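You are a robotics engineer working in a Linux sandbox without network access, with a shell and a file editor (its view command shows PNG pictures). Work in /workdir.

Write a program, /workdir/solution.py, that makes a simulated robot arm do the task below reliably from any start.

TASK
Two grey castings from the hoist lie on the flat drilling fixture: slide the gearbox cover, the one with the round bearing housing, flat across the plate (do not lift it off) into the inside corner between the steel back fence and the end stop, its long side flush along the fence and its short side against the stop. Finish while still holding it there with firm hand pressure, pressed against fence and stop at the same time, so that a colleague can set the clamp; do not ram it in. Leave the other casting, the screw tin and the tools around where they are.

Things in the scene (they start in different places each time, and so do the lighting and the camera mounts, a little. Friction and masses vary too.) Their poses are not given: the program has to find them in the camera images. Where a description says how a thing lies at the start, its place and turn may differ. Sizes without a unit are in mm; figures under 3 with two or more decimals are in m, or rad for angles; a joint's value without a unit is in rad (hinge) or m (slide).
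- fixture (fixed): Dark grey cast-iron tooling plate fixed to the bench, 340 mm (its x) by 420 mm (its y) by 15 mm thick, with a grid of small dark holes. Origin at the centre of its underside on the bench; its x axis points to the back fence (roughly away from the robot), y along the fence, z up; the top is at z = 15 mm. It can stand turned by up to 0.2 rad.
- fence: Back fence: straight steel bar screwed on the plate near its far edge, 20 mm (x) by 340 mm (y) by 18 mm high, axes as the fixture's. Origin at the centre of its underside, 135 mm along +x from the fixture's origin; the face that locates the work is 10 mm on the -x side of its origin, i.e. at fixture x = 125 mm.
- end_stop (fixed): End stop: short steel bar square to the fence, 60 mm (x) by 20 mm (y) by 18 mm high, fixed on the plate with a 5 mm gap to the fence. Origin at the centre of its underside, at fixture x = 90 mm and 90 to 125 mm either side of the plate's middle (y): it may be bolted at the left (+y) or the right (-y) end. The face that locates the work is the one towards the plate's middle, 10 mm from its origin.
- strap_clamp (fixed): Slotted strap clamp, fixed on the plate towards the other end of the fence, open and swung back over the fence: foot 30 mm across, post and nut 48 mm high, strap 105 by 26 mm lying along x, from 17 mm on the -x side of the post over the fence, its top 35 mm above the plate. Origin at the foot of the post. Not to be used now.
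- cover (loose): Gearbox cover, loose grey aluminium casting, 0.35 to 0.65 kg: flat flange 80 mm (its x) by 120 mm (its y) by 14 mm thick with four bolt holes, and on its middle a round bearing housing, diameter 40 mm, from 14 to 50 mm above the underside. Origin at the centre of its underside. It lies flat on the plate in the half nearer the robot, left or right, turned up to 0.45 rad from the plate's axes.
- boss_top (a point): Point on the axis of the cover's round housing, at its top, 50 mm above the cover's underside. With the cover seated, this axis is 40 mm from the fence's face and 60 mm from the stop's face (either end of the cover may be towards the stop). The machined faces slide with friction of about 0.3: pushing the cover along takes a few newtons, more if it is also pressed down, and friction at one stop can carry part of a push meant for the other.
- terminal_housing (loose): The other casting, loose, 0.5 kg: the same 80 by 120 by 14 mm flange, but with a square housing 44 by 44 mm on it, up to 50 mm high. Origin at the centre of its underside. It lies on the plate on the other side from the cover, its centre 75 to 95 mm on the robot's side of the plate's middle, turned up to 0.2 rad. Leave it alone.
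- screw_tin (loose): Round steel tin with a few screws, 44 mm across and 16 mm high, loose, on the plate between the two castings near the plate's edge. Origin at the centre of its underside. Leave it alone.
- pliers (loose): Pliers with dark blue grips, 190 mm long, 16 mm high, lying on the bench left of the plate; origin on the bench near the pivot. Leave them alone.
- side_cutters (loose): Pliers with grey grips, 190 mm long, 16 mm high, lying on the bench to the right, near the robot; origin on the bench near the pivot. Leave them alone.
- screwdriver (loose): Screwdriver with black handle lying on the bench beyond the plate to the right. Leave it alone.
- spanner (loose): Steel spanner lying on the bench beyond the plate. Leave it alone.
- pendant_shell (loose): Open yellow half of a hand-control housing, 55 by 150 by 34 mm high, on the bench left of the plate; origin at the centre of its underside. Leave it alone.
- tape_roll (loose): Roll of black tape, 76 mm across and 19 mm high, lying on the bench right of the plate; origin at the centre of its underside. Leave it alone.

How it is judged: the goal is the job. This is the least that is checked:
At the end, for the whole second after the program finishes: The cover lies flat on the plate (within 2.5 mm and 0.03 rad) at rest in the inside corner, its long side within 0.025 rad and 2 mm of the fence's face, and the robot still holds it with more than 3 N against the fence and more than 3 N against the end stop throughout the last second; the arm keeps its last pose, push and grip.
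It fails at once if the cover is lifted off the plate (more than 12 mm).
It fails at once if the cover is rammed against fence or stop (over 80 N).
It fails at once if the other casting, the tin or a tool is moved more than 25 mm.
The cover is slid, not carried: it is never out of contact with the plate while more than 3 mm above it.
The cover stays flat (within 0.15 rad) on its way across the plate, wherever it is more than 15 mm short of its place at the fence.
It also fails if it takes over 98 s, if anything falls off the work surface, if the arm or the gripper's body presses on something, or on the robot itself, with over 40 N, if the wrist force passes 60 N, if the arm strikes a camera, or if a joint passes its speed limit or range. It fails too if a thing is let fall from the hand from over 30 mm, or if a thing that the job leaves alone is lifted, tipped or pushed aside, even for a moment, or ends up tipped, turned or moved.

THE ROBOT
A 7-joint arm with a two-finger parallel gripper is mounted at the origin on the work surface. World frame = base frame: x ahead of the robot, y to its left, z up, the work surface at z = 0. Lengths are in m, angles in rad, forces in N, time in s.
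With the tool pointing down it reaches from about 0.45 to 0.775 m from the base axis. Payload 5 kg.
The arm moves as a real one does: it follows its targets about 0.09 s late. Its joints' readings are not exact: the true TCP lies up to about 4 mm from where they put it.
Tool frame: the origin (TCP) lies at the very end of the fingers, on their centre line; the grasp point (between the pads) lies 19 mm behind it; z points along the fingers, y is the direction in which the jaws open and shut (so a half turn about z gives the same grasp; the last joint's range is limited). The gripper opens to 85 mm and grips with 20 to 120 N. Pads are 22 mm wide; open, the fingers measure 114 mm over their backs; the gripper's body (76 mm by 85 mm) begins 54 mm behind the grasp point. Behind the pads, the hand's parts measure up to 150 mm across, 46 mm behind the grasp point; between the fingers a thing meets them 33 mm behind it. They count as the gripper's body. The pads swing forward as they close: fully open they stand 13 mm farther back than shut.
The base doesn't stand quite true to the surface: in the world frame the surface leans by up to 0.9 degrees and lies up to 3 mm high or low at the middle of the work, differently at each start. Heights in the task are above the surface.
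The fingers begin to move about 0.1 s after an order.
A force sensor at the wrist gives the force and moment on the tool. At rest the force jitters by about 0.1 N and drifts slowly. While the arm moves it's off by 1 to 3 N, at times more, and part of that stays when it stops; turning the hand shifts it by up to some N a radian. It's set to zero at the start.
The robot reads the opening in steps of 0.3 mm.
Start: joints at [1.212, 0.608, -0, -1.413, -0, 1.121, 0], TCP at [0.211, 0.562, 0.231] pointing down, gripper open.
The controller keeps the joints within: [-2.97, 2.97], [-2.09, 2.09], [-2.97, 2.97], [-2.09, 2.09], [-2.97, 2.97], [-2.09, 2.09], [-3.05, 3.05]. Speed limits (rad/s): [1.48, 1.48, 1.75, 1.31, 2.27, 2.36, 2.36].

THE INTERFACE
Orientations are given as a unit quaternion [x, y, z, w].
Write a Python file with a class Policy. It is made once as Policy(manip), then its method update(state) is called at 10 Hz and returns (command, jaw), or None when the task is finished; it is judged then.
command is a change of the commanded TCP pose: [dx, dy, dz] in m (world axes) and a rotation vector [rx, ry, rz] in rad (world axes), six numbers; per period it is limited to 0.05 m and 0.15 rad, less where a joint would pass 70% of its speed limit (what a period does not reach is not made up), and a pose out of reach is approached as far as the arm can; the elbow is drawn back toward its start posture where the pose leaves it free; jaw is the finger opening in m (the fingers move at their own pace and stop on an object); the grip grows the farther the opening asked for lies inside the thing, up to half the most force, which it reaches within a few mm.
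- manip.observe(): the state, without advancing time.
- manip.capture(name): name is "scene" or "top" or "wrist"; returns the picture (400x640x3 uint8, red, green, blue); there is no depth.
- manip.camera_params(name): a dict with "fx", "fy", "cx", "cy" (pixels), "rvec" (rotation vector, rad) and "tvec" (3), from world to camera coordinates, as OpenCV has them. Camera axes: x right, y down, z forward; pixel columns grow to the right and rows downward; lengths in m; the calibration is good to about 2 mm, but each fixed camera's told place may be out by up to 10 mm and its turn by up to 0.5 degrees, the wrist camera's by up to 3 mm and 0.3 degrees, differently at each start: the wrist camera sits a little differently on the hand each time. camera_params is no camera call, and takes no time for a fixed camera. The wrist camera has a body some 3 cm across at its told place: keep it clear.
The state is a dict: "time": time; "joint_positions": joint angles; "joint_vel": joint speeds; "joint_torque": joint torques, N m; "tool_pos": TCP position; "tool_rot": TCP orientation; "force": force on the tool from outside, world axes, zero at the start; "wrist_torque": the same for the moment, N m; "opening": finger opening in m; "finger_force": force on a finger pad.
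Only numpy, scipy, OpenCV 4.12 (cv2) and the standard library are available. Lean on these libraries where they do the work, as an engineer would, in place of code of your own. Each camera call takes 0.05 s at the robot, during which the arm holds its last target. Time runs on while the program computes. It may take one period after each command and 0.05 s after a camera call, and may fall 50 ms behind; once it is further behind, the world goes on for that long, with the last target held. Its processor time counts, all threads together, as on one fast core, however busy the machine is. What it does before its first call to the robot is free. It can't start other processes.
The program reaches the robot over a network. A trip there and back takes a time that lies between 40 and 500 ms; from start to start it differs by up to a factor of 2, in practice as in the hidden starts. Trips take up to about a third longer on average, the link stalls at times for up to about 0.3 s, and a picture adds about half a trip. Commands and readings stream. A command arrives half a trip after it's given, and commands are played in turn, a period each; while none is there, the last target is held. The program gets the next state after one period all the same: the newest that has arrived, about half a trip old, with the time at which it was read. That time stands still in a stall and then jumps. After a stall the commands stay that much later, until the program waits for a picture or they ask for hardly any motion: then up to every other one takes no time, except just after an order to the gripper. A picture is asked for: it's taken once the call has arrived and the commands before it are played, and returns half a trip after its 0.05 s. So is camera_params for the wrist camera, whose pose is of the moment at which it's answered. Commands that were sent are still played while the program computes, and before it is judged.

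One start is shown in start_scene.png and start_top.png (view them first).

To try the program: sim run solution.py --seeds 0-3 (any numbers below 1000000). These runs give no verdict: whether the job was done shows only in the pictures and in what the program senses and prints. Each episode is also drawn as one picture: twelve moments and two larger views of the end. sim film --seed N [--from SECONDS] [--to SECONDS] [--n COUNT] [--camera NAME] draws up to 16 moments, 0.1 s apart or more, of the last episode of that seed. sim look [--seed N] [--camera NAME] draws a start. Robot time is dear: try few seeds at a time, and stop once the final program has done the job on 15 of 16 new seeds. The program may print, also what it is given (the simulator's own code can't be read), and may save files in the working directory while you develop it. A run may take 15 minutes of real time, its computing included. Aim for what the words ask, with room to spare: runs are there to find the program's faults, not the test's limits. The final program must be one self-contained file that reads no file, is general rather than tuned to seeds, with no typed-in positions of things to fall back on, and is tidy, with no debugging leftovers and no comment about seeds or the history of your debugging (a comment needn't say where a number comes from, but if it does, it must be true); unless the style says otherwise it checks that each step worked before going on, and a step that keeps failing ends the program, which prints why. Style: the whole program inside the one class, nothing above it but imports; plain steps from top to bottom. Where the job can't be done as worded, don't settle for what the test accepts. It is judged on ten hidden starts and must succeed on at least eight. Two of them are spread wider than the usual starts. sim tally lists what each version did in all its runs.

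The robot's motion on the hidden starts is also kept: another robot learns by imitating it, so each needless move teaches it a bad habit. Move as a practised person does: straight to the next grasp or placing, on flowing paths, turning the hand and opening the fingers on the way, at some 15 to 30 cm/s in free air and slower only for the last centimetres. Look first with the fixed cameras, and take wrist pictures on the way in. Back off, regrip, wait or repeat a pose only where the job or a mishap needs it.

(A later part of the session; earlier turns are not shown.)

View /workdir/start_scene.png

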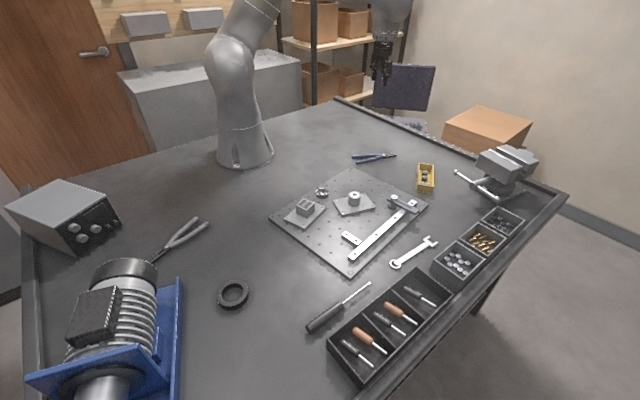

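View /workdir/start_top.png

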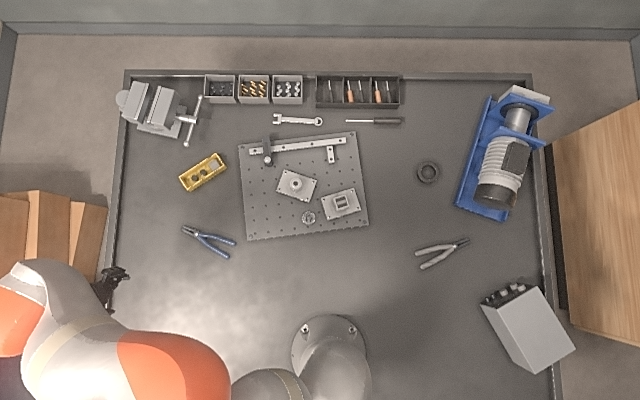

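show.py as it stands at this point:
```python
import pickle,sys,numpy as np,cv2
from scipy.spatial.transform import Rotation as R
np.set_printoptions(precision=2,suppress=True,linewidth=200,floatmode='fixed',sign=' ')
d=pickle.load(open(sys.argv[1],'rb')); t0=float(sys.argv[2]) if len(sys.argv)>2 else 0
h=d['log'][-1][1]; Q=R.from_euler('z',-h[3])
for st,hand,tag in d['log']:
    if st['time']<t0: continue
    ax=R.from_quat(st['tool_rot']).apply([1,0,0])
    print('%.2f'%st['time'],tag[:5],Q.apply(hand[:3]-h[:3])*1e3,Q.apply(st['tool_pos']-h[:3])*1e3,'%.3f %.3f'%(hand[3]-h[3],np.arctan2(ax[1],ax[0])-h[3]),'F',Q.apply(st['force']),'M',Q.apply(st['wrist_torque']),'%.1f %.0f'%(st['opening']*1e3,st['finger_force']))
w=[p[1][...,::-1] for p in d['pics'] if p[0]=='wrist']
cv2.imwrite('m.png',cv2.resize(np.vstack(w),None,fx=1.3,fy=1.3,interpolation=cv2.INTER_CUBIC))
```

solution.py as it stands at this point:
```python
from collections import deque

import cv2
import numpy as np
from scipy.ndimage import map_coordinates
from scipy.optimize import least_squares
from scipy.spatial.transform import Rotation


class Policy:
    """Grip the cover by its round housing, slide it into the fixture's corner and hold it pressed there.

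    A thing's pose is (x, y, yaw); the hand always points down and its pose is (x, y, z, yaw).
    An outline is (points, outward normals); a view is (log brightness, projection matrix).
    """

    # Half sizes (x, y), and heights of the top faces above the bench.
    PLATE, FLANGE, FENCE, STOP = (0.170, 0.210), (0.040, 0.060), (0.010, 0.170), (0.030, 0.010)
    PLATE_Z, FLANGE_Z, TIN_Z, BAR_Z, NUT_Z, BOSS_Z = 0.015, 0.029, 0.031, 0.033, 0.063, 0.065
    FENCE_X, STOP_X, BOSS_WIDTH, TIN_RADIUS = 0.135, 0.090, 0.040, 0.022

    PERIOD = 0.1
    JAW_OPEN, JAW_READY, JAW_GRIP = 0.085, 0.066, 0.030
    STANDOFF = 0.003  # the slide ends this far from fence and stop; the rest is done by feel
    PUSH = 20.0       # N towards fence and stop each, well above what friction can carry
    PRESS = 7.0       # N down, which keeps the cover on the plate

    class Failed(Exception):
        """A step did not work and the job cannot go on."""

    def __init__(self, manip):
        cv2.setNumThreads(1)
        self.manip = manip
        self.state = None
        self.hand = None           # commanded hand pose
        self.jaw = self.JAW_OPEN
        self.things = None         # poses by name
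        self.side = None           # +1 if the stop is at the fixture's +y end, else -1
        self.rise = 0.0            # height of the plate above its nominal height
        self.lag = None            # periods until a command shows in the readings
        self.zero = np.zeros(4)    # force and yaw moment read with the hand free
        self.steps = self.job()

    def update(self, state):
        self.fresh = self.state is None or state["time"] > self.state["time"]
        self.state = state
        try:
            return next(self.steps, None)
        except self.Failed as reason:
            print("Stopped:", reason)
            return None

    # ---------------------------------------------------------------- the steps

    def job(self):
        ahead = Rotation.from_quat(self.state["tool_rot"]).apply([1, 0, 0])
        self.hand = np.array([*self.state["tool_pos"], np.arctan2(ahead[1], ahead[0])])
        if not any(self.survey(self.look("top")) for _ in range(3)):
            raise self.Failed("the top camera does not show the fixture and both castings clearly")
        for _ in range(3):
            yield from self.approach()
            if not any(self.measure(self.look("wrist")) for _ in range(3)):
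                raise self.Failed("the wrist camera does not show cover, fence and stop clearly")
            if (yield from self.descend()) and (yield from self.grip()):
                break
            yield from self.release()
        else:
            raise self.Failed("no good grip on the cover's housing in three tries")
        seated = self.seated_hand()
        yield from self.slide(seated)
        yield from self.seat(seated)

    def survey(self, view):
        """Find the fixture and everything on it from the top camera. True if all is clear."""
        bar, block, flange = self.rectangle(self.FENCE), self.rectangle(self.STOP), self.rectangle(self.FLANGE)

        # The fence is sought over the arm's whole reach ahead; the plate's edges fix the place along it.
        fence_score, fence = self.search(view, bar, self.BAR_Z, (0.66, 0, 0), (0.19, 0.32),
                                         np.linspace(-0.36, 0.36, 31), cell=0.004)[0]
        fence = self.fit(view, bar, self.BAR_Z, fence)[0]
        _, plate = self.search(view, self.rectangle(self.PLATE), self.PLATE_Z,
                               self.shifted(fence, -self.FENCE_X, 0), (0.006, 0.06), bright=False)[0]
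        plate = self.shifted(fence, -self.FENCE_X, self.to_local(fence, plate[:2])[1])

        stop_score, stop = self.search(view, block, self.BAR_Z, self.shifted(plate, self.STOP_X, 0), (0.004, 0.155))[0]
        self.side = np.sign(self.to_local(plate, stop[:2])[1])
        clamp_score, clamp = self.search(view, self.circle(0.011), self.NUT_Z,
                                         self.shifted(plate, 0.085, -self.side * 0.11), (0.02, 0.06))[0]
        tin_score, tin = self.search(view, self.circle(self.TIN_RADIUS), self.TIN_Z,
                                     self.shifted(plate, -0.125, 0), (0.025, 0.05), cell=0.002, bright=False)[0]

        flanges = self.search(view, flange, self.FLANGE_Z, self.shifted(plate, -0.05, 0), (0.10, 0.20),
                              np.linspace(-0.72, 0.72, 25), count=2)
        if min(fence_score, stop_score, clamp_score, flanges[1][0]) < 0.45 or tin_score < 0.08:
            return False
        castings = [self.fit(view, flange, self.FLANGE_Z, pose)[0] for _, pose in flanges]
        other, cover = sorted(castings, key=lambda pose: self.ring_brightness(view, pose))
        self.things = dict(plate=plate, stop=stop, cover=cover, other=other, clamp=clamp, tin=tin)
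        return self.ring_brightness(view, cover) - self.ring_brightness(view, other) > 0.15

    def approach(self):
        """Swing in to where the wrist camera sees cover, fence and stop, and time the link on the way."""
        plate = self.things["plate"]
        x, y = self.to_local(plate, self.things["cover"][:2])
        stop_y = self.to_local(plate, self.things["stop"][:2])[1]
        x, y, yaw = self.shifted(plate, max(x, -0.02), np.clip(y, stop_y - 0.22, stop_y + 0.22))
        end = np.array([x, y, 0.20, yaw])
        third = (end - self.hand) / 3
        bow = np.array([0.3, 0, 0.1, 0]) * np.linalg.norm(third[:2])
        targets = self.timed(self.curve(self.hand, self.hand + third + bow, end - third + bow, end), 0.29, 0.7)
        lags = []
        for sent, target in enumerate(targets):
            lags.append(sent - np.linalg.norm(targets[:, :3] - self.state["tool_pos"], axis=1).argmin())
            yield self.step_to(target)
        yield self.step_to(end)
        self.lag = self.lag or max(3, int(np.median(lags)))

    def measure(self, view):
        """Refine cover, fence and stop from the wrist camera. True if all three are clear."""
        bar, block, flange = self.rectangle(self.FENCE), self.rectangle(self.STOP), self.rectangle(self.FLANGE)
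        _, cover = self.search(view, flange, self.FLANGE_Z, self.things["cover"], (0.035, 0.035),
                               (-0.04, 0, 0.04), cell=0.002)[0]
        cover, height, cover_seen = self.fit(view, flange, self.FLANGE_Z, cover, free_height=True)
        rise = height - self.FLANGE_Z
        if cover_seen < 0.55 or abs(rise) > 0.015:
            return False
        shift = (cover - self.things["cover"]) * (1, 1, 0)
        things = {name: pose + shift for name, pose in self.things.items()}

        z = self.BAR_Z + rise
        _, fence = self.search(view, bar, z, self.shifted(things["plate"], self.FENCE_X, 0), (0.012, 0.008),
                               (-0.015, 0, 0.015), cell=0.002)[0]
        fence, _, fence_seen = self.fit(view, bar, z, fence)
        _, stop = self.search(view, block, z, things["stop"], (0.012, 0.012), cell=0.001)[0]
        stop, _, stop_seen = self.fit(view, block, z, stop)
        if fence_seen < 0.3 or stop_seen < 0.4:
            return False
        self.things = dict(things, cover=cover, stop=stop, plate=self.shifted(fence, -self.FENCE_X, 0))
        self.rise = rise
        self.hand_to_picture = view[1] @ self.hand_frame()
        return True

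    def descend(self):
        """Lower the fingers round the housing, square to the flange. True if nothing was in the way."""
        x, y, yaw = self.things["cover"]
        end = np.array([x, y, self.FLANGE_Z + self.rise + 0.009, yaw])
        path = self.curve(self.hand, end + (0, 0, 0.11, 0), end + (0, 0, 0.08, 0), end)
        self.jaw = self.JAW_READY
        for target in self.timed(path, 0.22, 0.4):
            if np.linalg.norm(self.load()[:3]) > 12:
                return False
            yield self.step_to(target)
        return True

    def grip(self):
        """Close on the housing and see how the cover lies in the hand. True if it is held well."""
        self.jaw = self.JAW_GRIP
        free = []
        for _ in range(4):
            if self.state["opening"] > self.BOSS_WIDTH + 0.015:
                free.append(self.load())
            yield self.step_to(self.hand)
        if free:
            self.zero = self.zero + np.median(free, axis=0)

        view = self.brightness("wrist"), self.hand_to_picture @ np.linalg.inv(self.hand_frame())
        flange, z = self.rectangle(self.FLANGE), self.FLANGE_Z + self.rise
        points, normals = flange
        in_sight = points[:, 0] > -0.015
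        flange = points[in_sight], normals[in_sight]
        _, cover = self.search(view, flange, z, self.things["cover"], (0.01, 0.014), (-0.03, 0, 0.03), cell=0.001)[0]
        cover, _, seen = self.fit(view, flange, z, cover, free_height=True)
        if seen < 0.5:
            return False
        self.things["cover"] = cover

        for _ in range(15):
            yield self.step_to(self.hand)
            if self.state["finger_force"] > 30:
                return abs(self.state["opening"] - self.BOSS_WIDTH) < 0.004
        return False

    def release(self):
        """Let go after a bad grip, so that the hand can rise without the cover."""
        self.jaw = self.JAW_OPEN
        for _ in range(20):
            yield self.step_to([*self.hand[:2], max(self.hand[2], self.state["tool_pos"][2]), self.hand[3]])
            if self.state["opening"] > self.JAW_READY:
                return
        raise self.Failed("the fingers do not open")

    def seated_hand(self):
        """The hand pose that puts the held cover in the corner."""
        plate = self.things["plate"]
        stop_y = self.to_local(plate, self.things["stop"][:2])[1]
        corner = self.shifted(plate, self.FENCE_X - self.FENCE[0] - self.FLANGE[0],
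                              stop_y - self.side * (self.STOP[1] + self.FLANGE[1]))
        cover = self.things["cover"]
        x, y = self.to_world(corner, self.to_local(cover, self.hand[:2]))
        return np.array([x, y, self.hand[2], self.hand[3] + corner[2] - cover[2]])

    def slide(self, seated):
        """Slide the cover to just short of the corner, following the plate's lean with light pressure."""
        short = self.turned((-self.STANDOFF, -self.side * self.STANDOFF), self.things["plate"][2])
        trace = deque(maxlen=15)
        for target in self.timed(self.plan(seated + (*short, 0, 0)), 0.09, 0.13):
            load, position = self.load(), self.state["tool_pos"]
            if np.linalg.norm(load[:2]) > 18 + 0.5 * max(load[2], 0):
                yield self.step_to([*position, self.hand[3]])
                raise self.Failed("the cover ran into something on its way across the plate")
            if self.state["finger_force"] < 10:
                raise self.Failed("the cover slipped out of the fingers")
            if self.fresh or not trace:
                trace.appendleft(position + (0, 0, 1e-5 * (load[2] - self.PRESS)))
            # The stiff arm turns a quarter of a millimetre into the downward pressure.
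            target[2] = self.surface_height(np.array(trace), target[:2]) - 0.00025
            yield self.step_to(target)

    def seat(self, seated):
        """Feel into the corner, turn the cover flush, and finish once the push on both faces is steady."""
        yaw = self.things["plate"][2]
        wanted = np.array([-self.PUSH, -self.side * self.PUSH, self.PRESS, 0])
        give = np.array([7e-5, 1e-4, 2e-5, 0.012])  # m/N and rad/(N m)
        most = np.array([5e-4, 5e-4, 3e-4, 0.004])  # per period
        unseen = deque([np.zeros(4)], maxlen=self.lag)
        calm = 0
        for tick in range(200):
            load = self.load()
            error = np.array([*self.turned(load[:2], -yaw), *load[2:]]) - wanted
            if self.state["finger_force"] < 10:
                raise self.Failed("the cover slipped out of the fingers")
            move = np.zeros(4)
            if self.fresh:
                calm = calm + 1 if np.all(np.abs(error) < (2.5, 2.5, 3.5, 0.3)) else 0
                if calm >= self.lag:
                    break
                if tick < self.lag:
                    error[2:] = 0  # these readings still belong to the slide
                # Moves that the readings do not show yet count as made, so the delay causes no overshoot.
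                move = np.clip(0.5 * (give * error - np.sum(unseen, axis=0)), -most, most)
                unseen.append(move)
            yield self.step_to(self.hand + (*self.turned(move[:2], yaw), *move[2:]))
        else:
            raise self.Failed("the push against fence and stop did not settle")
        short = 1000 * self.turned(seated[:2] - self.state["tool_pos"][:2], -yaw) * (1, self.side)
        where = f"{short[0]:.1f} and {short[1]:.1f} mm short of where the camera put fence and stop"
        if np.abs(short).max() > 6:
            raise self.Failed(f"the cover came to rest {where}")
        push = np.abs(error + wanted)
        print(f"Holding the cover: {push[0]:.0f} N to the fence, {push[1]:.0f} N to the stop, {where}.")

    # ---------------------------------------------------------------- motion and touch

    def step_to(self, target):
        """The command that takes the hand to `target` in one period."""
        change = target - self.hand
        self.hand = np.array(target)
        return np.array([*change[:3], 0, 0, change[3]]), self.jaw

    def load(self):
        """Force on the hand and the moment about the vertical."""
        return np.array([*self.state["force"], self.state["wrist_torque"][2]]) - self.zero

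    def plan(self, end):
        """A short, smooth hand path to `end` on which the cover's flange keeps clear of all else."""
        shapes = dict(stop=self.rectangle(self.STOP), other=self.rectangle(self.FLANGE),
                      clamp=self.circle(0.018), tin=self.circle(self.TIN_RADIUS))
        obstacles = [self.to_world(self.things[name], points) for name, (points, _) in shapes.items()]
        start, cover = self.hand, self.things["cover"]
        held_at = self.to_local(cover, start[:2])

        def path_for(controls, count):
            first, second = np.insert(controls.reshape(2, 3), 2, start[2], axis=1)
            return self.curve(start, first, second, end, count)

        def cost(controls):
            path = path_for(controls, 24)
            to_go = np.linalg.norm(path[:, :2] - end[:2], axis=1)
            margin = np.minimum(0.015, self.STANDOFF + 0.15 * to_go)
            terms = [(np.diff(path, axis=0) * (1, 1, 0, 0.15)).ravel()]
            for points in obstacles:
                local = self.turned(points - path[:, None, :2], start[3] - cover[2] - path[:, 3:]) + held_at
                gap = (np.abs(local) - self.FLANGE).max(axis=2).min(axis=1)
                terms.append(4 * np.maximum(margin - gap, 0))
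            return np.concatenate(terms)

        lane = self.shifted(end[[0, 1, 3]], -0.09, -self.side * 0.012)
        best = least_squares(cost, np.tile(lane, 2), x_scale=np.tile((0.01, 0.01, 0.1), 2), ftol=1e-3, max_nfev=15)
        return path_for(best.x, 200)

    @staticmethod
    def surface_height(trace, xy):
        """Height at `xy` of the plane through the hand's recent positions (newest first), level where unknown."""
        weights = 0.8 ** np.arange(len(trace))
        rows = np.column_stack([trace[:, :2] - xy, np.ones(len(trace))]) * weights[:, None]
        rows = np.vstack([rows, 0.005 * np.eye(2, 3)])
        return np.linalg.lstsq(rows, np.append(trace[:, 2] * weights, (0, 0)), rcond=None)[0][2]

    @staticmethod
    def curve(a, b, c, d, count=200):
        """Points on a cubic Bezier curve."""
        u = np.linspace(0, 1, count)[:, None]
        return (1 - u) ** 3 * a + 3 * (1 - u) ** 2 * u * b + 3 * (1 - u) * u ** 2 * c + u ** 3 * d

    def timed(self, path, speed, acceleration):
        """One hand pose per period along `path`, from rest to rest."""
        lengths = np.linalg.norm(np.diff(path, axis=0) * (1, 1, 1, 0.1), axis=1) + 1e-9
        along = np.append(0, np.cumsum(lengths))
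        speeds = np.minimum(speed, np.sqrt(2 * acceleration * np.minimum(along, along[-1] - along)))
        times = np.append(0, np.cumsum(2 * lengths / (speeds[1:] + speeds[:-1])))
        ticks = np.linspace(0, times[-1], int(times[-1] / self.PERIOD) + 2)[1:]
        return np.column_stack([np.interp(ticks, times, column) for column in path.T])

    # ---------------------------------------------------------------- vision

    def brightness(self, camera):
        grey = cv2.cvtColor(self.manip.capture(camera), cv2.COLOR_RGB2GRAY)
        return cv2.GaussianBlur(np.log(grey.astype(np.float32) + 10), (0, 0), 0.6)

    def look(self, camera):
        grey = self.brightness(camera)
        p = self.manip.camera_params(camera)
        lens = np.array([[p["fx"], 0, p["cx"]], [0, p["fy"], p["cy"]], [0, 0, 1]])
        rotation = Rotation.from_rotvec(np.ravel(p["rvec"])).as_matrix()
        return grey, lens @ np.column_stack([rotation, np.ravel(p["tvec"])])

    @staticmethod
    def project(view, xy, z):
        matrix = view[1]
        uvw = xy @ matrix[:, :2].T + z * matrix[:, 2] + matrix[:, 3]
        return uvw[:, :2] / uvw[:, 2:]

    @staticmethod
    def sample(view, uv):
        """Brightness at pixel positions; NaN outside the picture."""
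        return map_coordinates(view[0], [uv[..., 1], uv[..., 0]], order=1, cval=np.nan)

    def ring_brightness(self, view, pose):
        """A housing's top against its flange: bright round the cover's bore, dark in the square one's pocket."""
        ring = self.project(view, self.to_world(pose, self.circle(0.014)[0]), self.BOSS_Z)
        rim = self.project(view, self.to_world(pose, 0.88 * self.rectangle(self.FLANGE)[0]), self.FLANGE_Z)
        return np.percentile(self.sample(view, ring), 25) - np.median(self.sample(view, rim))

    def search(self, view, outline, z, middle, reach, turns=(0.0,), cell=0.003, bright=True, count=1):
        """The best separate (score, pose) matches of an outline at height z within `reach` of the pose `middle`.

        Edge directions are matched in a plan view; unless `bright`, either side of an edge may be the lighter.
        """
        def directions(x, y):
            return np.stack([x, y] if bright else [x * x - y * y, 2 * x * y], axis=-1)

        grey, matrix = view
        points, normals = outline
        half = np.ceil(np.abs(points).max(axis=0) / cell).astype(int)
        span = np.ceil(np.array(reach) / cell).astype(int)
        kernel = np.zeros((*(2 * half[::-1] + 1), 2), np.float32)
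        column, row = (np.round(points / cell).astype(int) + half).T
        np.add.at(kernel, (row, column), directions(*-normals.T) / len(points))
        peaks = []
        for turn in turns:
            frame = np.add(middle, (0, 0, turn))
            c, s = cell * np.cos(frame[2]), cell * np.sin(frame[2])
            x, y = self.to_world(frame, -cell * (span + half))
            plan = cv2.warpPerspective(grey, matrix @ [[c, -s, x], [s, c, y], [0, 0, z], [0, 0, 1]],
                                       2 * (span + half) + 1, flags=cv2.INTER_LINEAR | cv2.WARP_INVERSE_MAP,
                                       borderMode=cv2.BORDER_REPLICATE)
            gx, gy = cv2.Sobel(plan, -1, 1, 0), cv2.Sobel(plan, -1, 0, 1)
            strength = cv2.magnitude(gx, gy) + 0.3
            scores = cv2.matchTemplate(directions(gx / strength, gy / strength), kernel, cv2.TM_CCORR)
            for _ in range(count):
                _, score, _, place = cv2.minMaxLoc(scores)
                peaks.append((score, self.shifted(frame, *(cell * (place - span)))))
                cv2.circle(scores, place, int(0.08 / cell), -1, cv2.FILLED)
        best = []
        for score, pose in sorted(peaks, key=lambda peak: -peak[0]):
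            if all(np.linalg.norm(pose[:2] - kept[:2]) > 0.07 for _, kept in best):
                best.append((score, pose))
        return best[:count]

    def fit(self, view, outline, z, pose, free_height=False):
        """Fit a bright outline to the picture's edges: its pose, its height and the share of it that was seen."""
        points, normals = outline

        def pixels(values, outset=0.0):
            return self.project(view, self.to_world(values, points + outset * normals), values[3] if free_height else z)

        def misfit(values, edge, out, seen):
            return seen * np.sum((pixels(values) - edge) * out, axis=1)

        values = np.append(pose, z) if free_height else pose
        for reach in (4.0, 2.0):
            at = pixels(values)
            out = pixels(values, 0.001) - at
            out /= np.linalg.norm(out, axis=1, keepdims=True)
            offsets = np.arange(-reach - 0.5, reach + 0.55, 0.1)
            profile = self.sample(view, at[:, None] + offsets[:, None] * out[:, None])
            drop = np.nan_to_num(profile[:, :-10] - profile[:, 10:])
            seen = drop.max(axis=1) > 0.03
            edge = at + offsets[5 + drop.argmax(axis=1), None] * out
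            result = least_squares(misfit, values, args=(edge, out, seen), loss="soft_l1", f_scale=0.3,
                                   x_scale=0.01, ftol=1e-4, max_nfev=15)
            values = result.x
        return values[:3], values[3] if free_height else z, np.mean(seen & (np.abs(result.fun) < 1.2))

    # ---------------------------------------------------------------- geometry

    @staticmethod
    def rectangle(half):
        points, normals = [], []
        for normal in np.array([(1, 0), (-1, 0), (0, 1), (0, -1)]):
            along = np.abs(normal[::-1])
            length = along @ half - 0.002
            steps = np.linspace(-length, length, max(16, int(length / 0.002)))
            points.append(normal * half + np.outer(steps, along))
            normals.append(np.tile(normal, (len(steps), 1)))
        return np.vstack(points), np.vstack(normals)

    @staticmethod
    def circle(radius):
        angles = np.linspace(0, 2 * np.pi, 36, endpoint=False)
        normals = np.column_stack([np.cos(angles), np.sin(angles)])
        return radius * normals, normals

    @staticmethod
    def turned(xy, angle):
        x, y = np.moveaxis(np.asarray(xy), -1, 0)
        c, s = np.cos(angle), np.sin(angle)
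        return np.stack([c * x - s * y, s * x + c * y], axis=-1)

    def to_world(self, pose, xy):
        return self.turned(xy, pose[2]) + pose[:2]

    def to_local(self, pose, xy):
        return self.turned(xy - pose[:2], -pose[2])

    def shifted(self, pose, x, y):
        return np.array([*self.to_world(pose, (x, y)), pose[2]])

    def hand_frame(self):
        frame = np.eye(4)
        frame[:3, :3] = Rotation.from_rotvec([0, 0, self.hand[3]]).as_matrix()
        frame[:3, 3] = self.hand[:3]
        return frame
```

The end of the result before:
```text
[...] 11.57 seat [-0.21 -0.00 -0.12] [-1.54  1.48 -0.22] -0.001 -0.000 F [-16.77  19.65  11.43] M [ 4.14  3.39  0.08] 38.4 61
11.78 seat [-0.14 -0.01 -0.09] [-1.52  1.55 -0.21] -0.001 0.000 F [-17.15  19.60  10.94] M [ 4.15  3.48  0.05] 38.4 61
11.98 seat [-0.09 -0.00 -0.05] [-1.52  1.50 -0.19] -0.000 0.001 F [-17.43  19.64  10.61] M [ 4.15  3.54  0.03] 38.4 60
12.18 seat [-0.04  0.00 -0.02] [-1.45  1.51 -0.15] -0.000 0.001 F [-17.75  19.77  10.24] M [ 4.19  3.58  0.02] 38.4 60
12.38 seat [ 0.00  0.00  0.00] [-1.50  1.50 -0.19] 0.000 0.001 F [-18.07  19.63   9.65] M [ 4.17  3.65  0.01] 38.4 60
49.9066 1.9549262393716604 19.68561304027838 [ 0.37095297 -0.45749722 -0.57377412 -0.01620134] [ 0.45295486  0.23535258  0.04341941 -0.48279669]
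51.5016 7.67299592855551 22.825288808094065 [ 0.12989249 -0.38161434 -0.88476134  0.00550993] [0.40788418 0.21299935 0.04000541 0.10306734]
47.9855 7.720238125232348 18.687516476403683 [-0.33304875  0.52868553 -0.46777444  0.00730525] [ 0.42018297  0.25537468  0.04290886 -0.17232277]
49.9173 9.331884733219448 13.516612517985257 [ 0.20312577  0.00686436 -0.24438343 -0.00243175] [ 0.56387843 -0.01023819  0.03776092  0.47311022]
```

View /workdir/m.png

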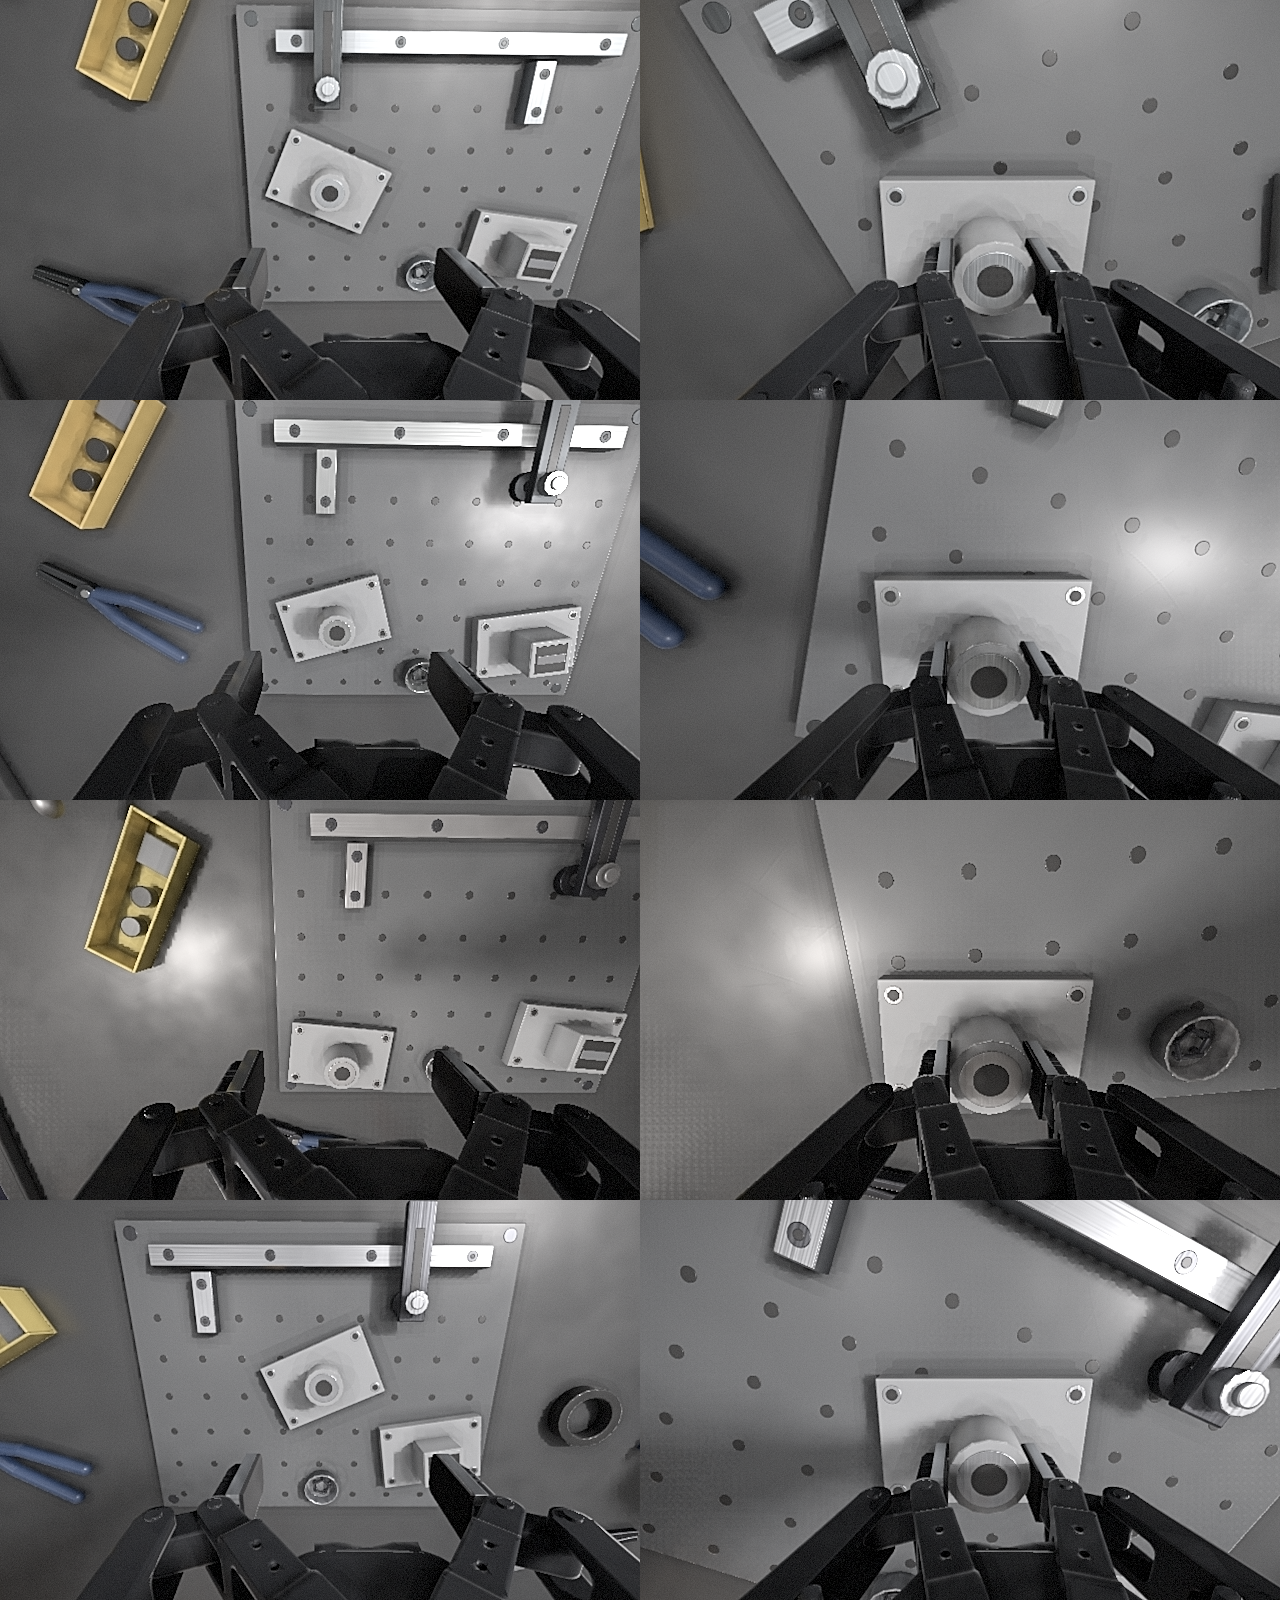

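```bash
cd /workdir; python3 - <<'E'
s=open('solution.py').read()
def rep(a,b):
    global s
    assert s.count(a)==1,a
    s=s.replace(a,b)
def between(a,b,new):
    global s
    i=s.index(a);j=s.index(b,i);s=s[:i]+new+s[j:]
between("    STANDOFF =","\n    class Failed",'''    NEAR, WARY = 0.002, 0.006  # the slide's last gap to fence and stop, after clear and unclear pictures
    PUSH = 23.0                # N towards fence and stop each, well above what friction can carry
    PRESS = 7.0                # N down, which keeps the cover on the plate
''')
rep("        self.hand = None ","        self.fresh = True          # whether the state is newer than the one before\n        self.hand = None ")
rep("        self.lag = None ","        self.standoff = None       # gap to fence and stop that is closed by feel\n        self.hand_camera = None    # projection from the hand's frame into the wrist picture\n        self.lag = None ")
between("        for _ in range(3):\n            yield from self.approach","        seated = self.seated_hand()",'''        for attempt in range(3):
            yield from self.approach(aside=0.03 * attempt)
            if not self.measure(self.look("wrist")):
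                trouble = "the wrist camera does not show the cover clearly"
            elif not (yield from self.descend()):
                trouble = "the fingers met something on the way down"
            elif not (yield from self.grip()):
                trouble = "the fingers did not close properly on the housing"
            else:
                break
            print(f"Try {attempt + 1}: {trouble}")
            yield from self.release()
        else:
            raise self.Failed(trouble)
''')
rep("def approach(self):","def approach(self, aside):")
rep('''        x, y, yaw = self.shifted(plate, max(x, -0.02), np.clip(y, stop_y - 0.22, stop_y + 0.22))
''','''        y = np.clip(y, stop_y - 0.22, stop_y + 0.22) - np.copysign(aside, y)
        x, y, yaw = self.shifted(plate, max(x, -0.02), y)
''')
rep("from the wrist camera. True if all three are clear.","from the wrist camera. True if the cover is clear.")
between("        if fence_seen < 0.3","        return True\n\n    def descend",'''        clear = min(fence_seen, stop_seen) > 0.4
        if clear:
            things.update(stop=stop, plate=self.shifted(fence, -self.FENCE_X, 0))
        self.things, self.rise = dict(things, cover=cover), rise
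        self.standoff = self.NEAR if clear else self.WARY
        self.hand_camera = view[1] @ self.hand_frame()
''')
between('        view = self.brightness("wrist")',"    def release",'''        picture = self.brightness("wrist")
        for _ in range(15):
            yield self.step_to(self.hand)
            if self.state["finger_force"] > 30 and abs(self.state["opening"] - self.BOSS_WIDTH) < 0.004:
                break
        else:
            return False
        if np.linalg.norm(self.state["tool_pos"] - self.hand[:3]) > 0.002:
            self.hand[:3] = self.state["tool_pos"]  # the arm stops short at the edge of its reach

        view = picture, self.hand_camera @ np.linalg.inv(self.hand_frame())
        points, normals = self.rectangle(self.FLANGE)
        in_sight = points[:, 0] > -0.015
        front, z = (points[in_sight], normals[in_sight]), self.FLANGE_Z + self.rise
        _, cover = self.search(view, front, z, self.things["cover"], (0.01, 0.014), (-0.03, 0, 0.03), cell=0.001)[0]
        cover, height, seen = self.fit(view, front, z, cover, free_height=True)
        if seen > 0.6 and abs(height - z) < 0.006:
            self.things["cover"] = cover
        else:
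            self.standoff = self.WARY
        return True

''')
rep('"""Let go after a bad grip, so that','"""Open the fingers before another try, so that')
s=s.replace("self.STANDOFF","self.standoff")
rep("[7e-5, 1e-4, 2e-5, 0.012])  #","[1e-4, 1e-4, 2.5e-5, 0.012])  #")
rep("[5e-4, 5e-4, 3e-4, 0.004])  #","[3e-4, 3e-4, 3e-4, 0.004])    #")
rep("(2.5, 2.5, 3.5, 0.3)","(2, 2, 4, 0.3)")
rep('''                # Moves that the readings''','''                needed = give * error
                # Once the fence resists, the arm's flex turns a third of a forward move into downward pressure.
                needed[2] += needed[0] / 3 * np.clip(1.3 - error[0] / 12, 0, 1)
                # Moves that the readings''')
rep("0.5 * (give * error - np.sum","0.5 * (needed - np.sum")
between("        short = 1000 *","\n    # ------",'''        short = 1000 * self.turned(seated[:2] - self.state["tool_pos"][:2], -yaw) * (1, self.side)
        where = f"{-short[0]:+.1f} and {-short[1]:+.1f} mm from the place seen by the camera"
        if np.abs(short).max() > 8:
            raise self.Failed(f"the cover came to rest {where}")
        push = np.abs(error + wanted)
        print(f"Holding the cover: {push[0]:.0f} N to the fence, {push[1]:.0f} N to the stop, {where}.")
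''')
open('solution.py','w').write(s)
w=open('wrap.txt').read()
w=w.replace("    def update(s, st):","""    def fit(s,*a,**k):
        r=super().fit(*a,**k); s.fits=getattr(s,'fits','')+' %.2f/%.1f'%(r[2],r[1]*1e3); return r
    def update(s, st):""").replace("print('LOG',name)","""print('LOG',name,s.fits,'lag',s.lag,s.standoff)
                for t in ('slide','seat'):
                    f=[a['force'][2]-s.zero[2] for a,h,g in s.log if g==t]
                    if f: print(t,len(f),'Fz %.1f..%.1f end %.1f'%(min(f),max(f),f[-1]))""")
open('wrap.txt','w').write(w)
E
cat solution.py wrap.txt > dbg.py; for s in 32 0 17 35 37; do sim run dbg.py --seeds $s; done;  python3 show.py data/r47.9855.pkl 8.5
```

```text
seed 32: ran (15.02 s, 0.12 s of it while the program computed)
  peaks (forces smoothed over 0.04 s; joint_speed as a share of its limit): {'wrist_N': 33.68, 'joint_speed': 0.41}
  printed:
    Holding the cover: 22 N to the fence, 23 N to the stop, +1.7 and +1.1 mm from the place seen by the camera.
    LOG data/r47.9855.pkl  0.95/33.0 1.00/29.0 1.00/29.0 0.96/33.9 0.78/37.9 1.00/37.9 1.00/31.8 lag 5 0.002
    slide 32 Fz 8.2..19.2 end 12.9
    seat 45 Fz 8.7..19.8 end 9.0
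seed 32 drawn, picture: /workdir/pics/film_7_32.png
1 run
seed 0: ran (14.22 s, 0.13 s of it while the program computed)
  peaks (forces smoothed over 0.04 s; joint_speed as a share of its limit): {'wrist_N': 34.4, 'joint_speed': 0.37}
  printed:
    Holding the cover: 22 N to the fence, 23 N to the stop, -1.3 and -1.1 mm from the place seen by the camera.
    LOG data/r50.6115.pkl  0.95/33.0 1.00/29.0 1.00/29.0 1.00/32.6 0.85/36.6 1.00/36.6 1.00/30.9 lag 4 0.002
    slide 30 Fz 8.3..15.2 end 8.8
    seat 33 Fz 7.8..20.6 end 9.4
seed 0 drawn, picture: /workdir/pics/film_8_0.png
1 run
seed 17: ran (14.54 s, 0.13 s of it while the program computed)
  peaks (forces smoothed over 0.04 s; joint_speed as a share of its limit): {'wrist_N': 33.42, 'joint_speed': 0.36}
  printed:
    Holding the cover: 21 N to the fence, 22 N to the stop, +1.1 and +1.5 mm from the place seen by the camera.
    LOG data/r48.5346.pkl  0.94/33.0 1.00/29.0 1.00/29.0 0.97/35.0 0.43/39.0 1.00/39.0 1.00/33.1 lag 5 0.002
    slide 31 Fz 6.1..19.4 end 13.7
    seat 39 Fz 8.6..20.3 end 9.8
seed 17 drawn, picture: /workdir/pics/film_9_17.png
1 run
seed 35: ran (12.82 s, 0.12 s of it while the program computed)
  peaks (forces smoothed over 0.04 s; joint_speed as a share of its limit): {'wrist_N': 33.12, 'joint_speed': 0.37}
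  printed:
    Holding the cover: 21 N to the fence, 22 N to the stop, -1.8 and -1.7 mm from the place seen by the camera.
    LOG data/r50.6532.pkl  0.95/33.0 1.00/29.0 1.00/29.0 1.00/28.0 0.85/32.0 1.00/32.0 1.00/27.4 lag 3 0.002
    slide 35 Fz 8.7..18.6 end 8.7
    seat 18 Fz 8.5..19.4 end 10.3
seed 35 drawn, picture: /workdir/pics/film_10_35.png
1 run
seed 37: ran (13.32 s, 0.14 s of it while the program computed)
  peaks (forces smoothed over 0.04 s; joint_speed as a share of its limit): {'wrist_N': 32.64, 'joint_speed': 0.29}
  printed:
    Holding the cover: 22 N to the fence, 23 N to the stop, +0.7 and -0.2 mm from the place seen by the camera.
    LOG data/r51.3915.pkl  0.95/33.0 1.00/29.0 1.00/29.0 1.00/27.4 0.88/31.4 1.00/31.4 1.00/25.6 lag 4 0.002
    slide 28 Fz 8.7..16.7 end 9.0
    seat 32 Fz 8.8..16.1 end 10.4
seed 37 drawn, picture: /workdir/pics/film_11_37.png
1 run
8.53 slide [-11.27  -6.54  -1.27] [-41.57 -12.44  -1.38] -0.003 -0.014 F [-7.54 -0.70 14.08] M [-0.35  1.35 -0.02] 38.4 60
8.62 slide [-8.16 -5.77 -1.23] [-32.96 -11.12  -1.29] -0.002 -0.011 F [-6.95 -1.04 14.28] M [-0.40  1.35 -0.02] 38.4 60
8.73 slide [-6.59 -5.38 -1.15] [-24.69  -9.53  -1.14] -0.002 -0.008 F [-6.67 -0.83 12.98] M [-0.41  1.22 -0.01] 38.4 59
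8.82 slide [-5.58 -5.12 -1.16] [-18.92  -8.30  -1.11] -0.001 -0.006 F [-6.11 -0.87 12.38] M [-0.42  1.12 -0.02] 38.4 59
8.93 seat [-5.28 -4.83 -1.16] [-13.78  -7.12  -1.06] -0.001 -0.004 F [-6.48 -0.74 12.23] M [-0.45  1.18 -0.01] 38.4 59
9.03 seat [-4.98 -4.53 -1.16] [-10.25  -6.30  -0.96] -0.001 -0.003 F [-6.40 -0.97 12.21] M [-0.44  1.15 -0.01] 38.4 59
9.12 seat [-4.68 -4.23 -1.16] [-7.94 -5.70 -0.97] -0.001 -0.002 F [-5.73 -0.71 11.04] M [-0.44  1.06 -0.02] 38.4 59
9.22 seat [-4.38 -3.93 -1.16] [-6.35 -5.31 -0.93] -0.001 -0.002 F [-5.99 -0.88 10.63] M [-0.42  1.05 -0.01] 38.4 59
9.32 seat [-4.08 -3.63 -1.16] [-5.63 -5.12 -0.95] -0.001 -0.002 F [-5.57 -1.79 10.82] M [-0.58  0.99 -0.01] 38.4 59
9.43 seat [-3.92 -3.39 -1.11] [-5.27 -4.90 -0.97] -0.002 -0.002 F [-5.22 -2.61 10.47] M [-0.73  0.89  0.00] 38.4 59
9.53 seat [-3.66 -3.14 -1.09] [-4.87 -4.59 -0.92] -0.002 -0.002 F [-4.82 -2.97 10.34] M [-0.82  0.84 -0.01] 38.4 59
9.63 seat [-3.38 -2.87 -1.08] [-4.54 -4.31 -0.94] -0.002 -0.002 F [-4.78 -3.06 10.30] M [-0.86  0.80 -0.00] 38.4 59
9.72 seat [-3.09 -2.60 -1.07] [-4.27 -4.10 -0.94] -0.002 -0.002 F [-4.70 -3.33 10.36] M [-0.89  0.78  0.01] 38.4 59
9.81 seat [-2.79 -2.32 -1.08] [-4.07 -3.81 -0.95] -0.002 -0.002 F [-4.09 -3.43  9.68] M [-0.90  0.69  0.00] 38.4 59
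9.93 seat [-2.49 -2.02 -1.09] [-3.80 -3.52 -0.90] -0.002 -0.002 F [-3.78 -3.03  8.61] M [-0.87  0.60  0.00] 38.4 59
10.03 seat [-2.22 -1.74 -1.08] [-3.53 -3.24 -0.91] -0.002 -0.002 F [-3.82 -3.05  8.37] M [-0.84  0.61  0.00] 38.4 59
10.12 seat [-1.96 -1.46 -1.06] [-3.30 -3.01 -0.92] -0.002 -0.002 F [-3.98 -2.62  8.22] M [-0.83  0.64  0.00] 38.4 59
10.22 seat [-1.70 -1.18 -1.05] [-2.98 -2.72 -0.87] -0.002 -0.002 F [-3.97 -2.74  8.46] M [-0.81  0.66 -0.00] 38.4 59
10.32 seat [-1.43 -0.92 -1.03] [-2.74 -2.45 -0.92] -0.002 -0.002 F [-4.19 -2.90  8.99] M [-0.84  0.68  0.00] 38.4 59
10.42 seat [-1.26 -0.76 -0.99] [-2.57 -2.32 -0.91] -0.001 -0.002 F [-6.53 -5.13 11.50] M [-1.28  1.17  0.04] 38.4 59
10.53 seat [-1.17 -0.70 -0.91] [-2.41 -2.23 -0.85] -0.001 -0.002 F [-9.47 -8.46 14.14] M [-1.90  1.79  0.08] 38.4 60
10.62 seat [-1.09 -0.66 -0.82] [-2.35 -2.19 -0.91] -0.001 -0.002 F [-11.48 -11.20  16.02] M [-2.43  2.19  0.13] 38.4 60
10.72 seat [-0.98 -0.63 -0.74] [-2.17 -2.16 -0.92] -0.000 -0.002 F [-12.51 -13.70  17.15] M [-2.92  2.39  0.15] 38.4 60
10.82 seat [-0.93 -0.57 -0.65] [-2.13 -2.08 -0.92] -0.000 -0.002 F [-15.51 -15.72  19.31] M [-3.30  3.00  0.12] 38.4 60
10.91 seat [-0.82 -0.46 -0.60] [-2.12 -2.10 -0.92] -0.000 -0.002 F [-16.36 -16.57  19.18] M [-3.44  3.19  0.11] 38.4 60
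11.02 seat [-0.70 -0.33 -0.57] [-2.11 -2.12 -0.93] -0.000 -0.002 F [-16.75 -16.72  17.65] M [-3.48  3.25  0.08] 38.4 60
11.12 seat [-0.61 -0.24 -0.54] [-2.09 -2.06 -0.87] -0.001 -0.001 F [-17.11 -16.91  16.11] M [-3.49  3.33  0.04] 38.4 60
11.23 seat [-0.54 -0.20 -0.50] [-2.05 -2.06 -0.84] -0.000 -0.001 F [-17.27 -17.25  14.47] M [-3.55  3.34  0.02] 38.4 60
11.33 seat [-0.47 -0.20 -0.45] [-2.03 -2.06 -0.83] -0.000 -0.001 F [-17.75 -18.06  13.84] M [-3.70  3.44  0.04] 38.4 60
11.43 seat [-0.47 -0.22 -0.38] [-2.05 -2.01 -0.82] -0.000 -0.001 F [-18.83 -19.13  14.46] M [-3.90  3.65  0.04] 38.4 60
11.53 seat [-0.46 -0.22 -0.32] [-2.02 -2.02 -0.83] 0.000 -0.001 F [-19.92 -19.98  14.99] M [-4.10  3.87  0.07] 38.4 60
11.62 seat [-0.43 -0.18 -0.29] [-2.01 -2.01 -0.85] 0.000 -0.001 F [-20.53 -20.52  14.99] M [-4.19  4.00  0.06] 38.4 60
11.72 seat [-0.39 -0.12 -0.27] [-1.99 -2.00 -0.82] 0.000 -0.001 F [-20.90 -20.46  14.34] M [-4.21  4.09  0.04] 38.4 60
11.82 seat [-0.33 -0.05 -0.26] [-1.98 -1.97 -0.76] -0.000 -0.001 F [-20.81 -20.23  13.00] M [-4.16  4.05  0.01] 38.4 60
11.93 seat [-0.23 -0.00 -0.24] [-1.99 -1.96 -0.75] -0.000 -0.001 F [-20.17 -19.88  11.09] M [-4.10  3.92 -0.02] 38.4 60
12.02 seat [-0.18  0.00 -0.20] [-1.99 -1.98 -0.78] -0.000 -0.001 F [-20.04 -20.05  10.58] M [-4.11  3.90 -0.01] 38.4 60
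12.12 seat [-0.16 -0.03 -0.16] [-2.01 -1.97 -0.79] -0.000 -0.001 F [-20.36 -20.63  10.53] M [-4.18  3.96  0.01] 38.4 60
12.22 seat [-0.16 -0.06 -0.13] [-1.95 -1.96 -0.76] 0.000 -0.001 F [-20.87 -21.44  10.79] M [-4.35  4.06  0.03] 38.4 60
12.32 seat [-0.19 -0.08 -0.11] [-1.92 -1.98 -0.71] 0.000 -0.001 F [-21.67 -22.22  11.26] M [-4.49  4.22  0.04] 38.4 60
12.43 seat [-0.19 -0.07 -0.11] [-1.93 -2.02 -0.75] 0.000 -0.001 F [-22.22 -22.42  11.21] M [-4.55  4.35  0.03] 38.4 60
12.53 seat [-0.15 -0.02 -0.10] [-1.92 -1.99 -0.76] -0.000 -0.001 F [-22.24 -22.06  10.34] M [-4.48  4.34  0.01] 38.4 60
12.62 seat [-0.09  0.04 -0.09] [-1.95 -1.98 -0.75] -0.000 -0.001 F [-22.10 -21.28   9.46] M [-4.38  4.29  0.00] 38.4 60
12.72 seat [-0.04  0.08 -0.07] [-1.95 -1.97 -0.73] -0.000 -0.001 F [-21.72 -20.86   8.75] M [-4.30  4.24 -0.00] 38.4 59
12.82 seat [ 0.01  0.08 -0.04] [-1.93 -2.00 -0.72] -0.000 -0.001 F [-21.33 -20.89   8.19] M [-4.30  4.17 -0.01] 38.4 59
12.92 seat [ 0.02  0.03 -0.02] [-1.90 -2.01 -0.69] 0.000 -0.001 F [-21.42 -21.75   8.53] M [-4.42  4.17  0.02] 38.4 59
13.03 seat [-0.01 -0.03 -0.00] [-1.89 -1.99 -0.71] 0.000 -0.001 F [-22.04 -22.58   9.05] M [-4.61  4.31  0.04] 38.4 60
13.12 seat [-0.03 -0.06 -0.00] [-1.90 -2.06 -0.72] 0.000 -0.001 F [-22.45 -23.04   9.39] M [-4.68  4.40  0.03] 38.4 60
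13.22 seat [-0.02 -0.05 -0.00] [-1.90 -1.97 -0.72] 0.000 -0.001 F [-22.83 -23.14   9.26] M [-4.68  4.47  0.03] 38.4 60
13.32 seat [ 0.00  0.00  0.00] [-1.89 -2.00 -0.71] 0.000 -0.001 F [-22.93 -22.69   8.49] M [-4.62  4.48  0.01] 38.4 60
13.43  [ 0.00  0.00  0.00] [-1.89 -2.00 -0.69] 0.000 -0.001 F [-22.43 -21.99   7.69] M [-4.51  4.39 -0.01] 38.4 59
```

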